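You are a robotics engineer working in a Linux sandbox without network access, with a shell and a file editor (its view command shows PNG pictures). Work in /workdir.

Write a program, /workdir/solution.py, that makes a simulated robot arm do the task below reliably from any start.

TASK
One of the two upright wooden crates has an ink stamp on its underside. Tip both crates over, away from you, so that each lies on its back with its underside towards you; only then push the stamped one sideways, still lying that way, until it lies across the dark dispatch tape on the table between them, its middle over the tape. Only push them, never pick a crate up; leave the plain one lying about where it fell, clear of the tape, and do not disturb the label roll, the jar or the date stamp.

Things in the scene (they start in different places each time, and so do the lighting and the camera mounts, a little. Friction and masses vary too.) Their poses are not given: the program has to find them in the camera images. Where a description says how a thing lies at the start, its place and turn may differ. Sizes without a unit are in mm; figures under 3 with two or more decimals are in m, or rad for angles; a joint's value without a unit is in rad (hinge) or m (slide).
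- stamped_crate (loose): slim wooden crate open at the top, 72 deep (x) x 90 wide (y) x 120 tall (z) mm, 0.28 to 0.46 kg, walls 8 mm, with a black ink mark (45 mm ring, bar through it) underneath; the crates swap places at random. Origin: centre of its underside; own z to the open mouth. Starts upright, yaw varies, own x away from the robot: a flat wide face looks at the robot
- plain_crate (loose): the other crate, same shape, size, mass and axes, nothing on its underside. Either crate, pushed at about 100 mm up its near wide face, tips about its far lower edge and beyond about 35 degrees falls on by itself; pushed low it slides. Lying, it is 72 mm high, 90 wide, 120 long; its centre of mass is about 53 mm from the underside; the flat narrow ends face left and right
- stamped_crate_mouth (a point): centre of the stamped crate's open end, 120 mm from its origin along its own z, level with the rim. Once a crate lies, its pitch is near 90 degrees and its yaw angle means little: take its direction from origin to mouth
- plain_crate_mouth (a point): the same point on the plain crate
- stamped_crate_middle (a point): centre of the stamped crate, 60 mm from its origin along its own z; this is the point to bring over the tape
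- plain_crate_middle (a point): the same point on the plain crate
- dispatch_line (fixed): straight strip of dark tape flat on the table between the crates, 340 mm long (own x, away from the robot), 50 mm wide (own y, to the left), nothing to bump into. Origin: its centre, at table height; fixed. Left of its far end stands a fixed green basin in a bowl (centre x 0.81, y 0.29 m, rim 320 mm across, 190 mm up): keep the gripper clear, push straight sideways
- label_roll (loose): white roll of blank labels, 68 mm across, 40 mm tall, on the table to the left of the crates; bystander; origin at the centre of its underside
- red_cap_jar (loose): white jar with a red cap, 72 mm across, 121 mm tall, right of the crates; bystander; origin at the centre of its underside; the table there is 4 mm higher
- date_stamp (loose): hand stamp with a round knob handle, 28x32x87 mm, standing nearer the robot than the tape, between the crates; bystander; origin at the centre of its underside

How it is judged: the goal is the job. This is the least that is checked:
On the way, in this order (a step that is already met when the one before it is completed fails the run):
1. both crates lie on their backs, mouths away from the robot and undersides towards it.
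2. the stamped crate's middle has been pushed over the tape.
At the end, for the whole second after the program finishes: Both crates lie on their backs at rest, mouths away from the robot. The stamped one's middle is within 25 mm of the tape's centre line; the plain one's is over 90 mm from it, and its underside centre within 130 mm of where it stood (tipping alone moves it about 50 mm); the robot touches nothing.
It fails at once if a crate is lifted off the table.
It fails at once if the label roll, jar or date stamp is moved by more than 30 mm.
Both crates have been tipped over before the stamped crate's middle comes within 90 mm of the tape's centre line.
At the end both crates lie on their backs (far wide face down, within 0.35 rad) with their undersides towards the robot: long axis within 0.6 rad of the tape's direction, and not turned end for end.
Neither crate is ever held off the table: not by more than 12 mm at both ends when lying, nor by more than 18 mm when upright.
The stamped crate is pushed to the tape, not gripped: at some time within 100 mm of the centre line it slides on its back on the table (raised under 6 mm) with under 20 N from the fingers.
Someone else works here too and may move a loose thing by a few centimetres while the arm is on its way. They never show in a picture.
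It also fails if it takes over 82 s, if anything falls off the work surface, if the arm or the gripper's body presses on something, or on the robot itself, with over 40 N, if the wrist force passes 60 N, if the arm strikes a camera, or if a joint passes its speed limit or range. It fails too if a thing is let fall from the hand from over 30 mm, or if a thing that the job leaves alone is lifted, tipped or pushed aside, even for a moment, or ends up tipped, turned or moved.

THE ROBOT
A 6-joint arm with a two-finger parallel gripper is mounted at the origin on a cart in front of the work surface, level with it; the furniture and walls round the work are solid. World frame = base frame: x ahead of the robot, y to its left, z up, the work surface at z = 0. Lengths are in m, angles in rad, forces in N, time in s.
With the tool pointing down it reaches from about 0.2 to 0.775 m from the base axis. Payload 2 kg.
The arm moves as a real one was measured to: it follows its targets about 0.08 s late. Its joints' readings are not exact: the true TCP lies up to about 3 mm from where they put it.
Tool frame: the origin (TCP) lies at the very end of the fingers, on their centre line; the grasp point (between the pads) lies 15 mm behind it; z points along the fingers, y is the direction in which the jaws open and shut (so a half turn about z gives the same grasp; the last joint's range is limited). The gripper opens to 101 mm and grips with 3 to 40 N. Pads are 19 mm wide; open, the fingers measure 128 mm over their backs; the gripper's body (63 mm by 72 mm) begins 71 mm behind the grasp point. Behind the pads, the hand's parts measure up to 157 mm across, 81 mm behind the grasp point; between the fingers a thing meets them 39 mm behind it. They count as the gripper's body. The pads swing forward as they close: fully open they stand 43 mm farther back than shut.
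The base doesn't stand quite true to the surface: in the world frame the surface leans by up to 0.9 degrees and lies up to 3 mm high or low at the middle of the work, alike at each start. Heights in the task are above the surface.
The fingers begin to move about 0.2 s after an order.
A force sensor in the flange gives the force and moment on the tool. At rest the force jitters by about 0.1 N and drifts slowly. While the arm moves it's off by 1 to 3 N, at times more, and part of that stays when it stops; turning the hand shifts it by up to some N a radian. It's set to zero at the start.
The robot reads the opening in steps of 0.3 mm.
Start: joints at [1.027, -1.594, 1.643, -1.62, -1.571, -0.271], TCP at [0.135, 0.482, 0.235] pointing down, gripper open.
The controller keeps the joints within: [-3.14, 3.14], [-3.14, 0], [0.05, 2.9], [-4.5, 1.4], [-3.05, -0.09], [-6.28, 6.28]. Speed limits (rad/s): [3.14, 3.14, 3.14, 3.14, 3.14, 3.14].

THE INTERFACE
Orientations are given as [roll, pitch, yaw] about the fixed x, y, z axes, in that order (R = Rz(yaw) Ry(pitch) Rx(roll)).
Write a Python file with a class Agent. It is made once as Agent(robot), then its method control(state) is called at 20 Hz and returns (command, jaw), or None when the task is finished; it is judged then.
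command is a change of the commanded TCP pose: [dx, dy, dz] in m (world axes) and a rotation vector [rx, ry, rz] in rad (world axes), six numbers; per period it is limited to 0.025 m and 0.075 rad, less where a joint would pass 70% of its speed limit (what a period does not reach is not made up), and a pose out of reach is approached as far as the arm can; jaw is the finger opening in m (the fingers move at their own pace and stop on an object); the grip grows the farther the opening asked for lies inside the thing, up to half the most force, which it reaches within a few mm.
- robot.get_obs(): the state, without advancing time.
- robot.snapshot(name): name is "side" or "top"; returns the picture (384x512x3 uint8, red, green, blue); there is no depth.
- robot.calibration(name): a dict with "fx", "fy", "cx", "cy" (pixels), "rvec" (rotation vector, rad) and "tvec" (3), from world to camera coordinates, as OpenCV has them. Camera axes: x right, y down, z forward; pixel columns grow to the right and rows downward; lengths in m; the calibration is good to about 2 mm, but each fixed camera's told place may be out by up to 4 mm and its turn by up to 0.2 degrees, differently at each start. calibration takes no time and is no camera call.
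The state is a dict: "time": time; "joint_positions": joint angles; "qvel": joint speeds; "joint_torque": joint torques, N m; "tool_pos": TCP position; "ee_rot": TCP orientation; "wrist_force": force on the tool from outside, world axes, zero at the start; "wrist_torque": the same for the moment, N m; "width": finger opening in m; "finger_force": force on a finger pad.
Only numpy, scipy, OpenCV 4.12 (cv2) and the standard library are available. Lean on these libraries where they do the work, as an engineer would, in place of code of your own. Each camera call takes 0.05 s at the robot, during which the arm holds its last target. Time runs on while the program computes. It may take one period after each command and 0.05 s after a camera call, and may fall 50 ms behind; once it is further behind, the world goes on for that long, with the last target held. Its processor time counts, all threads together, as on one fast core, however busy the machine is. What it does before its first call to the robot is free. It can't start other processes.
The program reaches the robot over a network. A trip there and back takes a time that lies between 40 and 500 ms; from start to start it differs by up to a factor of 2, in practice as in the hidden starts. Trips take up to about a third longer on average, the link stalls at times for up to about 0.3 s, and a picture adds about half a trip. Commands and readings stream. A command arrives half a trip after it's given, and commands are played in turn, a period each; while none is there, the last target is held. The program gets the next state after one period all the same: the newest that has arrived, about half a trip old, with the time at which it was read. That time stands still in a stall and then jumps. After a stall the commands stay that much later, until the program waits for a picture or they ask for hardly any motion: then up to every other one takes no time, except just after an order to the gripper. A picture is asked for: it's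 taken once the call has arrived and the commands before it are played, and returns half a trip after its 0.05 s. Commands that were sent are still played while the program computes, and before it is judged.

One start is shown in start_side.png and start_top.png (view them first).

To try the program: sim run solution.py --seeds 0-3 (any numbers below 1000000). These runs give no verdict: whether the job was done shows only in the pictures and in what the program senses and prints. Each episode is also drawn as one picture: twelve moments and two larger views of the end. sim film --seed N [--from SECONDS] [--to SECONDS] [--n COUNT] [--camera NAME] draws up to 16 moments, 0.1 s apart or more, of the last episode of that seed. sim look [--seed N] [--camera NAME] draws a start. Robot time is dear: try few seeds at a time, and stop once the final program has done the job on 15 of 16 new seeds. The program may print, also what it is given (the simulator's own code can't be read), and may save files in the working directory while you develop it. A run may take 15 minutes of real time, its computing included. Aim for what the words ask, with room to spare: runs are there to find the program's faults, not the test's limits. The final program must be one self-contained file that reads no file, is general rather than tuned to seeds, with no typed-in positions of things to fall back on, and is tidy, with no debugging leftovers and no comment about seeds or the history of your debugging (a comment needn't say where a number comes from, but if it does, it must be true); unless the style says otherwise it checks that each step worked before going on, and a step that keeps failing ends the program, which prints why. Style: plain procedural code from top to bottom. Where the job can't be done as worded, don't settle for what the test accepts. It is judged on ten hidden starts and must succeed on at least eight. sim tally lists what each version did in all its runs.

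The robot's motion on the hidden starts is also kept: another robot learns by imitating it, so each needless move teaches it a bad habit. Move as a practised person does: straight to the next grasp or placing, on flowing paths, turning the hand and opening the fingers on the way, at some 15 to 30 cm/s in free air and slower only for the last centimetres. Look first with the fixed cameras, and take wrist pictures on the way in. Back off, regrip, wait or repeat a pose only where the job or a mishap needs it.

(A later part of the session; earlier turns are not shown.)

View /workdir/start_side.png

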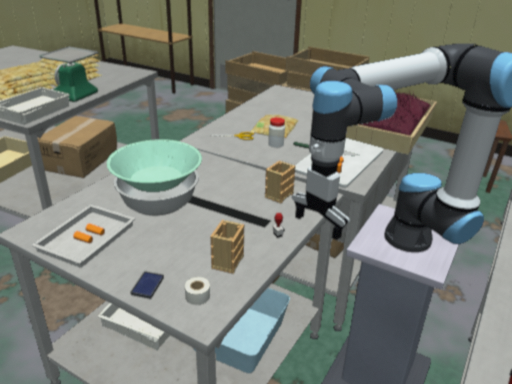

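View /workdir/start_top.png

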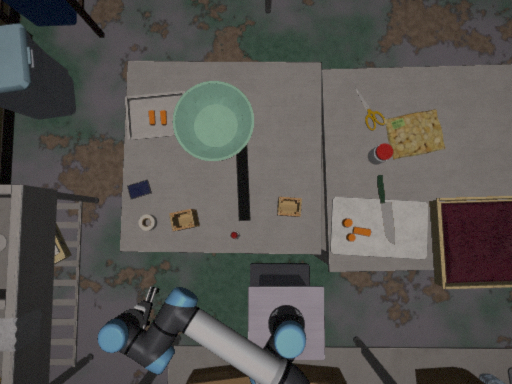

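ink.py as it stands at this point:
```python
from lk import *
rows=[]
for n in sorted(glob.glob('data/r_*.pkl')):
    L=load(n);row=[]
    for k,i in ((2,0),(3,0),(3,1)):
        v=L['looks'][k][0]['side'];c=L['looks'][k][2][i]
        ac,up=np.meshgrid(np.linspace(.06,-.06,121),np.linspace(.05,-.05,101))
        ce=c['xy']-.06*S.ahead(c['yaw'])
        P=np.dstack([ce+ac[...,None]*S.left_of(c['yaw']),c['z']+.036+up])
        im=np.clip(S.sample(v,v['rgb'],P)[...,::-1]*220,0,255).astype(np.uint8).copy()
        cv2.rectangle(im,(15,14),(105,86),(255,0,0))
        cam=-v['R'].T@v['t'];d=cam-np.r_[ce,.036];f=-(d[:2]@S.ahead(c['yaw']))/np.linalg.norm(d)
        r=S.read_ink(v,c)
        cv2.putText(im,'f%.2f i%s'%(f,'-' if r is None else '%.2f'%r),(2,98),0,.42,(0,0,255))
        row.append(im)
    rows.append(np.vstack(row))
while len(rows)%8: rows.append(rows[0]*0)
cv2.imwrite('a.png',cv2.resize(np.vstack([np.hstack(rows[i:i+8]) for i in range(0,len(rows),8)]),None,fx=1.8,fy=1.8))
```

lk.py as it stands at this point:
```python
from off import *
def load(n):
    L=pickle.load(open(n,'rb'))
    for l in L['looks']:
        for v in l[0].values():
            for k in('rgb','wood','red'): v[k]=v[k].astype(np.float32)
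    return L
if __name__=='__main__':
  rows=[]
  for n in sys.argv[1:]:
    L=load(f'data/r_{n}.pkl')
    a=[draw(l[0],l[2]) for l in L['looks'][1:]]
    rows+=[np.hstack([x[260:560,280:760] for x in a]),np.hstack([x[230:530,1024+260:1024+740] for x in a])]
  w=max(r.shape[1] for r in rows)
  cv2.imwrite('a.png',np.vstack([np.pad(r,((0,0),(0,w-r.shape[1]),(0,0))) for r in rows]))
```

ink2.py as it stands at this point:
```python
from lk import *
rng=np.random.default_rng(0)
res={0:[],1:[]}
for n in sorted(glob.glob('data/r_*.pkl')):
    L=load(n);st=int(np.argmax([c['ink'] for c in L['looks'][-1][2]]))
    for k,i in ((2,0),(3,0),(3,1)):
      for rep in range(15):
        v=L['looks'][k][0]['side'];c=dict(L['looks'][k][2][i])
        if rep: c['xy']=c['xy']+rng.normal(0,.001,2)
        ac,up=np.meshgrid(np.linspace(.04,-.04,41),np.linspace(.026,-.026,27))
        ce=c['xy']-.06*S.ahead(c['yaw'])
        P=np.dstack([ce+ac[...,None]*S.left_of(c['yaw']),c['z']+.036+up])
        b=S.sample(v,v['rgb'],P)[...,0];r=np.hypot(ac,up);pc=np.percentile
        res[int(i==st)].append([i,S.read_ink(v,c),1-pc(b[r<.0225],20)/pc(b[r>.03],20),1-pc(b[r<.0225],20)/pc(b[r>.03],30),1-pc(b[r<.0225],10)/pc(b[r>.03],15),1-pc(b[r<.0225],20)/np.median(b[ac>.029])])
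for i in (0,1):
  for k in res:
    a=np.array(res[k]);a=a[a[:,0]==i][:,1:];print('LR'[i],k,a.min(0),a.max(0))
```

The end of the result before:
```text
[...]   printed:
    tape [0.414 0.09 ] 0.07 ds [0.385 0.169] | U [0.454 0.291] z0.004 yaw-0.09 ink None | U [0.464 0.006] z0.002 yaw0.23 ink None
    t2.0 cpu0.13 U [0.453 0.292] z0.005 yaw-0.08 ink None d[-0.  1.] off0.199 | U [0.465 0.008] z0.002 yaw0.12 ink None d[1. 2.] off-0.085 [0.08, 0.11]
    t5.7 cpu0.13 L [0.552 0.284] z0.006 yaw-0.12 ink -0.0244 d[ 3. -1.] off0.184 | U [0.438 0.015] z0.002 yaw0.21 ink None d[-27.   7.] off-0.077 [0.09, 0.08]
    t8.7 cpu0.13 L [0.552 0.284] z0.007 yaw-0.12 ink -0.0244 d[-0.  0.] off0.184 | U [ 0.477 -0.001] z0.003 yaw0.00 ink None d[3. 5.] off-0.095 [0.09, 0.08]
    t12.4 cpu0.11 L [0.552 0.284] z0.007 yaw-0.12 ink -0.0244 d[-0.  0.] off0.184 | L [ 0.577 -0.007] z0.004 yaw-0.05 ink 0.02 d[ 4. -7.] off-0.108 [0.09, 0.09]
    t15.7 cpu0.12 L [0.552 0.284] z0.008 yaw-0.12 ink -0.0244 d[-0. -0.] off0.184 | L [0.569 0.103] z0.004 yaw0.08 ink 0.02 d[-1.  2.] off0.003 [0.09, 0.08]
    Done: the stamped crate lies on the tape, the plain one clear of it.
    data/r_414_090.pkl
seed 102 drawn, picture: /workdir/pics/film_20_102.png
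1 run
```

```bash
cd /workdir; sim film --seed 102 --from 6 --to 11.5 --n 12 --camera side
```

```text
picture: /workdir/pics/part_1_102.png
```

View /workdir/pics/part_1_102.png

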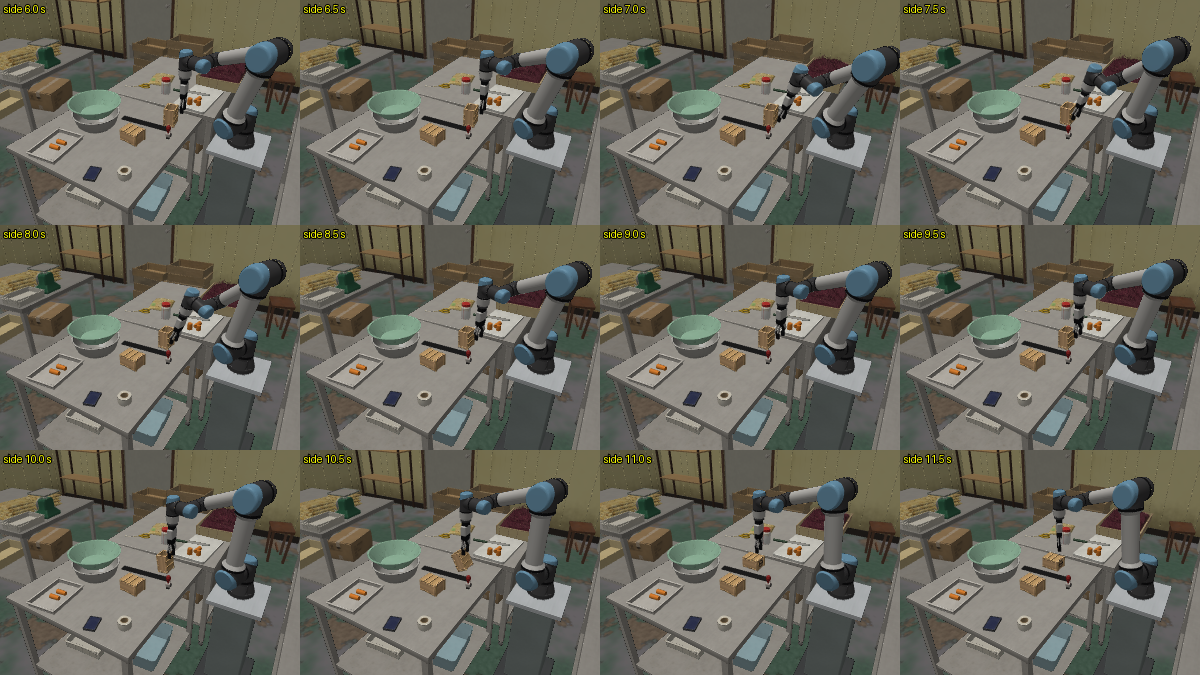

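```bash
cd /workdir; (cat dbg.py; echo "
TOO_CLOSE,WELL_CLEAR=0.135,0.155
def turn_clear_of_tape(*a):
    return
    yield") > dbg2.py; sim run dbg2.py --seeds 114; for s in 139 108 156; do sim run dbg.py --seeds $s; done
```

```text
seed 114: ran (21.09 s, 0.05 s of it while the program computed)
  peaks (forces smoothed over 0.04 s; joint_speed as a share of its limit): {'wrist_N': 3.29, 'joint_speed': 0.27}
  printed:
    tape [0.4   0.096] 0.01 ds [0.356 0.127] | U [0.533 0.305] z0.002 yaw0.01 ink None | U [ 0.419 -0.045] z0.001 yaw0.19 ink None
    t2.2 cpu0.13 U [0.533 0.306] z0.003 yaw0.00 ink None d[-1.  0.] off0.208 | U [ 0.421 -0.044] z-0.001 yaw0.26 ink None d[2. 2.] off-0.140 [0.07, 0.12]
    t6.4 cpu0.15 L [0.623 0.302] z0.002 yaw-0.11 ink 0.0808 d[-6. -4.] off0.202 | U [ 0.421 -0.043] z-0.002 yaw0.26 ink None d[0. 0.] off-0.140 [0.09, 0.1]
    t10.3 cpu0.13 L [0.623 0.301] z0.002 yaw-0.12 ink 0.0808 d[-0. -0.] off0.202 | L [ 0.518 -0.02 ] z-0.002 yaw0.25 ink -0.0008 d[ 5. -1.] off-0.117 [0.1, 0.07]
    t14.2 cpu0.12 L [0.623 0.301] z0.002 yaw-0.11 ink 0.0808 d[ 0. -0.] off0.202 | L [ 0.521 -0.062] z-0.003 yaw0.04 ink -0.0008 d[ 2. -4.] off-0.159 [0.09, 0.06]
    t19.5 cpu0.10 L [0.608 0.095] z-0.000 yaw0.01 ink 0.0808 d[ 0. -4.] off-0.004 | L [ 0.52  -0.062] z-0.003 yaw0.04 ink -0.0008 d[-1. -0.] off-0.159 [0.07, 0.07]
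    Done: the stamped crate lies on the tape, the plain one clear of it.
    data/r_400_096.pkl
seed 114 drawn, picture: /workdir/pics/film_21_114.png
1 run
seed 139: ran (15.29 s, 0.12 s of it while the program computed)
  peaks (forces smoothed over 0.04 s; joint_speed as a share of its limit): {'wrist_N': 4.23, 'joint_speed': 0.42}
  printed:
    tape [0.428 0.106] -0.09 ds [0.367 0.1  ] | U [0.538 0.265] z-0.002 yaw-0.01 ink None | U [ 0.449 -0.035] z-0.003 yaw-0.14 ink None
    t2.3 cpu0.12 U [0.538 0.264] z-0.003 yaw0.00 ink None d[ 1. -0.] off0.167 | U [ 0.45  -0.035] z-0.005 yaw-0.22 ink None d[1. 0.] off-0.139 [0.06, 0.08]
    t6.3 cpu0.13 L [0.624 0.263] z-0.002 yaw-0.00 ink -0.017 d[-11.  -2.] off0.173 | U [ 0.449 -0.036] z-0.006 yaw-0.18 ink None d[-1. -1.] off-0.140 [0.07, 0.07]
    t9.9 cpu0.11 L [0.623 0.263] z-0.002 yaw-0.01 ink -0.017 d[-0.  0.] off0.173 | L [ 0.549 -0.054] z-0.006 yaw-0.18 ink 0.0451 d[ 5. -1.] off-0.150 [0.07, 0.07]
    t13.5 cpu0.10 L [0.623 0.263] z-0.002 yaw-0.00 ink -0.017 d[0. 0.] off0.173 | L [0.561 0.092] z-0.006 yaw-0.08 ink 0.0451 d[-1. -2.] off-0.002 [0.07, 0.06]
    Done: the stamped crate lies on the tape, the plain one clear of it.
    data/r_428_106.pkl
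seed 139 drawn, picture: /workdir/pics/film_22_139.png
1 run
seed 108: ran (17.97 s, 0.06 s of it while the program computed)
  peaks (forces smoothed over 0.04 s; joint_speed as a share of its limit): {'wrist_N': 8.96, 'joint_speed': 0.2}; upsets: ['stamped_crate was moved 27 mm at 4.8 s']
  printed:
    tape [0.42  0.149] -0.02 ds [0.421 0.139] | U [0.421 0.291] z-0.001 yaw0.06 ink None | U [ 0.524 -0.069] z-0.004 yaw-0.12 ink None
    t1.9 cpu0.08 U [0.421 0.29 ] z-0.002 yaw0.06 ink None d[ 0. -0.] off0.142 | U [ 0.523 -0.071] z-0.004 yaw-0.10 ink None d[-1. -2.] off-0.218 [0.07, 0.1]
    t5.7 cpu0.11 L [0.519 0.295] z-0.001 yaw0.05 ink 0.0001 d[ 2. -1.] off0.148 | U [ 0.509 -0.091] z-0.005 yaw-0.12 ink None d[-14. -20.] off-0.238 [0.07, 0.08]
    t9.7 cpu0.11 L [0.52  0.295] z-0.001 yaw0.06 ink 0.0001 d[1. 0.] off0.148 | L [ 0.609 -0.103] z-0.007 yaw-0.11 ink 0.0504 d[ 4. -1.] off-0.247 [0.06, 0.07]
    t16.2 cpu0.09 L [0.519 0.295] z-0.001 yaw0.06 ink 0.0001 d[-1.  0.] off0.148 | L [0.614 0.143] z-0.006 yaw-0.01 ink 0.0504 d[ 0. -1.] off-0.001 [0.06, 0.06]
    Done: the stamped crate lies on the tape, the plain one clear of it.
    data/r_420_149.pkl
seed 108 drawn, picture: /workdir/pics/film_23_108.png
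1 run
seed 156: ran (15.5 s, 0.06 s of it while the program computed)
  peaks (forces smoothed over 0.04 s; joint_speed as a share of its limit): {'wrist_N': 4.02, 'joint_speed': 0.26}; upsets: ['stamped_crate was moved 20 mm at 1.7 s']
  printed:
    tape [0.404 0.209] -0.09 ds [0.41  0.143] | U [0.399 0.346] z-0.005 yaw-0.15 ink None | U [ 0.512 -0.086] z-0.007 yaw0.02 ink None
    t2.0 cpu0.11 U [0.38  0.349] z-0.007 yaw-0.14 ink None d[-19.   3.] off0.137 | U [ 0.515 -0.087] z-0.007 yaw0.00 ink None d[ 3. -1.] off-0.285 [0.05, 0.09]
    t6.0 cpu0.12 L [0.476 0.335] z-0.006 yaw-0.14 ink 0.0409 d[ 2. -1.] off0.132 | U [ 0.512 -0.087] z-0.010 yaw-0.00 ink None d[-3. -0.] off-0.285 [0.08, 0.09]
    t10.2 cpu0.08 L [0.474 0.335] z-0.005 yaw-0.14 ink 0.0409 d[-2.  1.] off0.132 | L [ 0.611 -0.088] z-0.011 yaw-0.01 ink -0.0095 d[ 4. -1.] off-0.277 [0.06, 0.07]
    t13.8 cpu0.10 L [0.51  0.196] z-0.007 yaw-0.11 ink 0.0409 d[-1. -3.] off-0.003 | L [ 0.613 -0.088] z-0.012 yaw-0.01 ink -0.0095 d[ 2. -0.] off-0.277 [0.07, 0.08]
    Done: the stamped crate lies on the tape, the plain one clear of it.
    data/r_404_209.pkl
seed 156 drawn, picture: /workdir/pics/film_24_156.png
1 run
```

```bash
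cd /workdir; python3 ink.py; python3 - <<'E'
from lk import *
for n,t,i in (('424_156',5.5,1),('404_130',1.1,0),('414_090',4.8,1),('420_149',4.8,1),('404_209',1.7,0)):
    L=load(f'data/r_{n}.pkl');st=[s for s,_ in L['st']];T=np.array([s['time'] for s in st]);P=np.array([s['tool_pos'] for s in st])
    p=np.array([np.interp(t,T,P[:,k]) for k in range(3)]);c=L['looks'][0][2][i]
    print(n,p,np.linalg.norm(p[:2]-c['xy']),np.linalg.norm(p-np.r_[c['xy'],0]))
E
cp a.png b.png; python3 lk.py 400_096 404_209
```

View /workdir/b.png

View /workdir/a.png

```text
424_156 [0.406 0.097 0.15 ] 0.11620097109101556 0.18981248793008051
404_130 [0.225 0.397 0.189] 0.24022531067679956 0.3055702044676182
414_090 [0.469 0.199 0.15 ] 0.1926240494315736 0.2442046793100412
420_149 [0.453 0.117 0.15 ] 0.19907105046793733 0.24929475913595928
404_209 [0.273 0.38  0.141] 0.13081570444006443 0.19202067982764925
```

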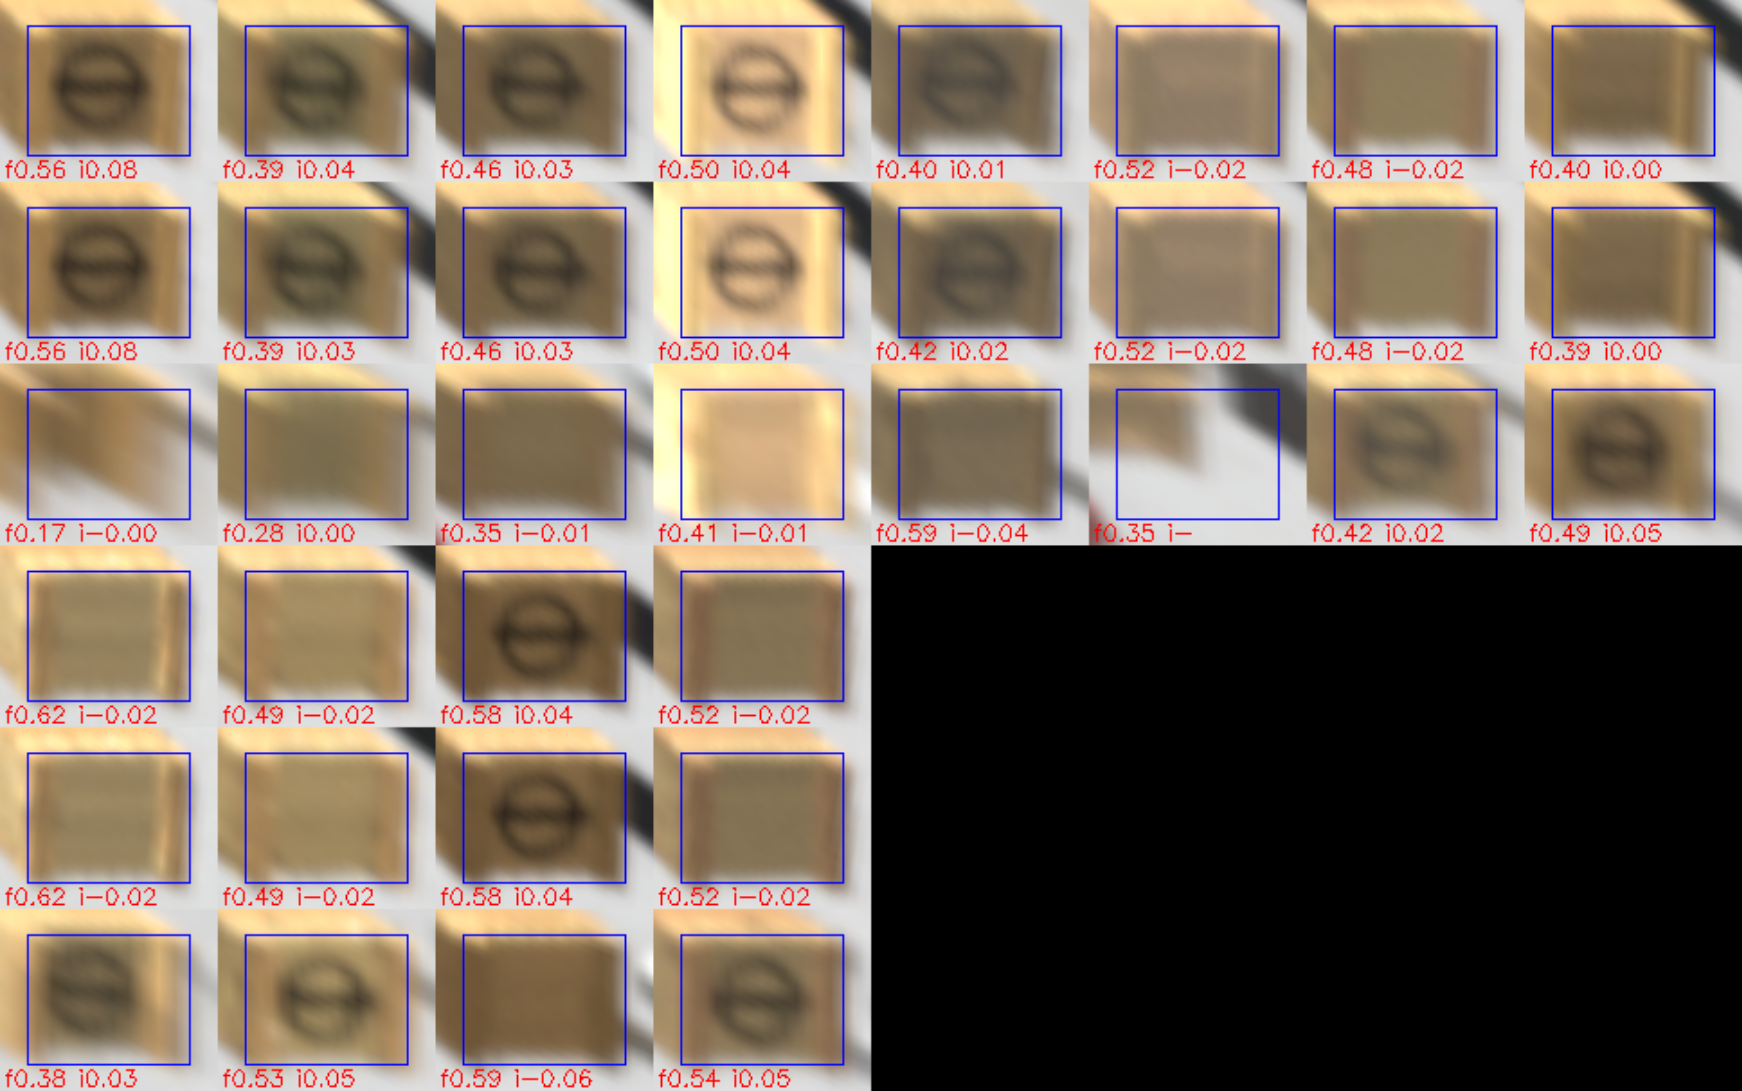

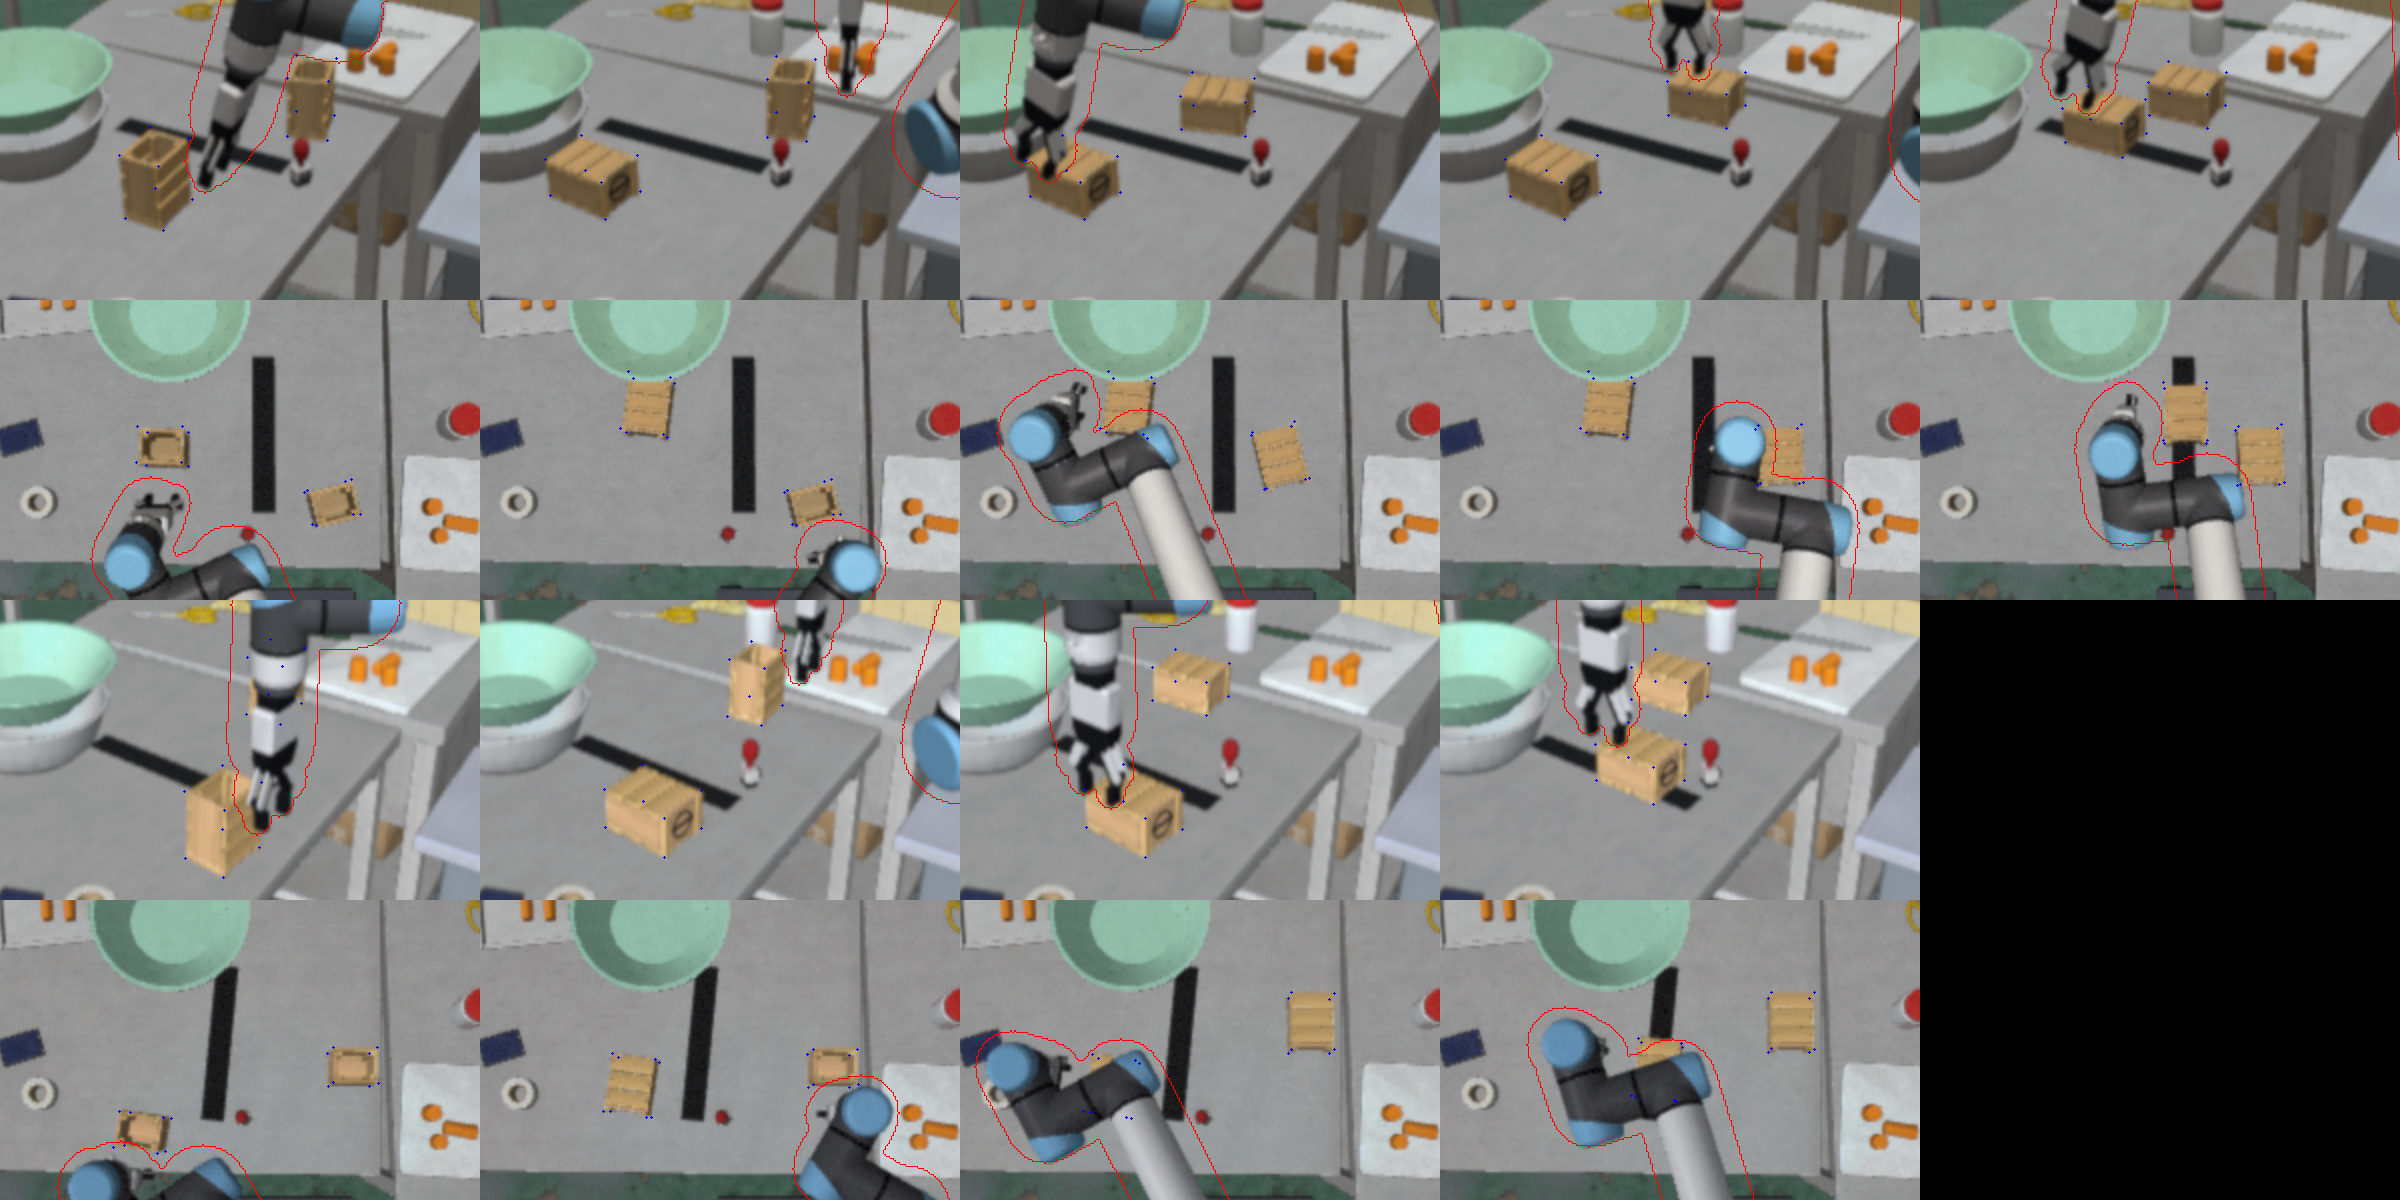

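```bash
cd /workdir; cat > ink2.py <<'E'
from lk import *
rng=np.random.default_rng(0)
for n in sorted(glob.glob('data/r_*.pkl')):
    L=load(n);st=int(np.argmax([c['ink'] for c in L['looks'][-1][2]]))
    for i in (0,1):
      l=next(l for l in L['looks'] if l[2][i]['lying']);res=[]
      for rep in range(15):
        v=l[0]['side'];c=dict(l[2][i])
        if rep: c['xy']=c['xy']+rng.normal(0,.0015,2)
        ac,up=np.meshgrid(np.linspace(.036,-.036,37),np.linspace(.028,-.028,29))
        ce=c['xy']-.06*S.ahead(c['yaw'])
        P=np.dstack([ce+ac[...,None]*S.left_of(c['yaw']),c['z']+.036+up])
        b=S.sample(v,v['rgb'],P)[...,0].copy();r=np.hypot(ac,up)
        o=[]
        for k in ((9,9),(11,1),(13,1),(11,5),(13,13)):
            h=cv2.morphologyEx(b,cv2.MORPH_BLACKHAT,np.ones(k,np.uint8));o.append(h[r<.0225].mean()/np.median(b))
        res.append(o)
      cam=-v['R'].T@v['t'];d=cam-np.r_[ce,.036];f=-(d[:2]@S.ahead(c['yaw']))/np.linalg.norm(d)
      print('STAMP' if i==st else 'plain','LR'[i],'%.2f'%f,np.min(res,0) if i==st else np.max(res,0))
E
python3 ink2.py | sort
```

```text
STAMP L 0.39 [0.108 0.075 0.087 0.093 0.152]
STAMP L 0.40 [0.054 0.031 0.036 0.041 0.071]
STAMP L 0.45 [0.125 0.091 0.101 0.106 0.164]
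STAMP L 0.50 [0.153 0.108 0.12  0.128 0.204]
STAMP L 0.56 [0.131 0.089 0.101 0.112 0.163]
STAMP L 0.58 [0.196 0.13  0.139 0.16  0.225]
STAMP R 0.38 [0.035 0.03  0.039 0.036 0.055]
STAMP R 0.42 [0.063 0.049 0.059 0.057 0.095]
STAMP R 0.44 [0.082 0.054 0.059 0.066 0.111]
STAMP R 0.49 [0.095 0.064 0.072 0.079 0.123]
STAMP R 0.53 [0.145 0.094 0.104 0.114 0.202]
STAMP R 0.54 [0.149 0.1   0.109 0.122 0.201]
plain L 0.40 [0.02  0.022 0.024 0.027 0.03 ]
plain L 0.48 [0.005 0.004 0.005 0.005 0.008]
plain L 0.49 [0.01  0.009 0.012 0.01  0.016]
plain L 0.52 [0.011 0.011 0.015 0.013 0.02 ]
plain L 0.52 [0.014 0.013 0.014 0.014 0.017]
plain L 0.62 [0.019 0.016 0.018 0.018 0.024]
plain R 0.17 [0.026 0.013 0.024 0.021 0.048]
plain R 0.28 [0.006 0.004 0.006 0.005 0.014]
plain R 0.35 [0.011 0.012 0.015 0.013 0.019]
plain R 0.41 [0.008 0.004 0.005 0.005 0.015]
plain R 0.59 [0.013 0.012 0.012 0.013 0.02 ]
plain R 0.59 [0.013 0.013 0.018 0.015 0.023]
```

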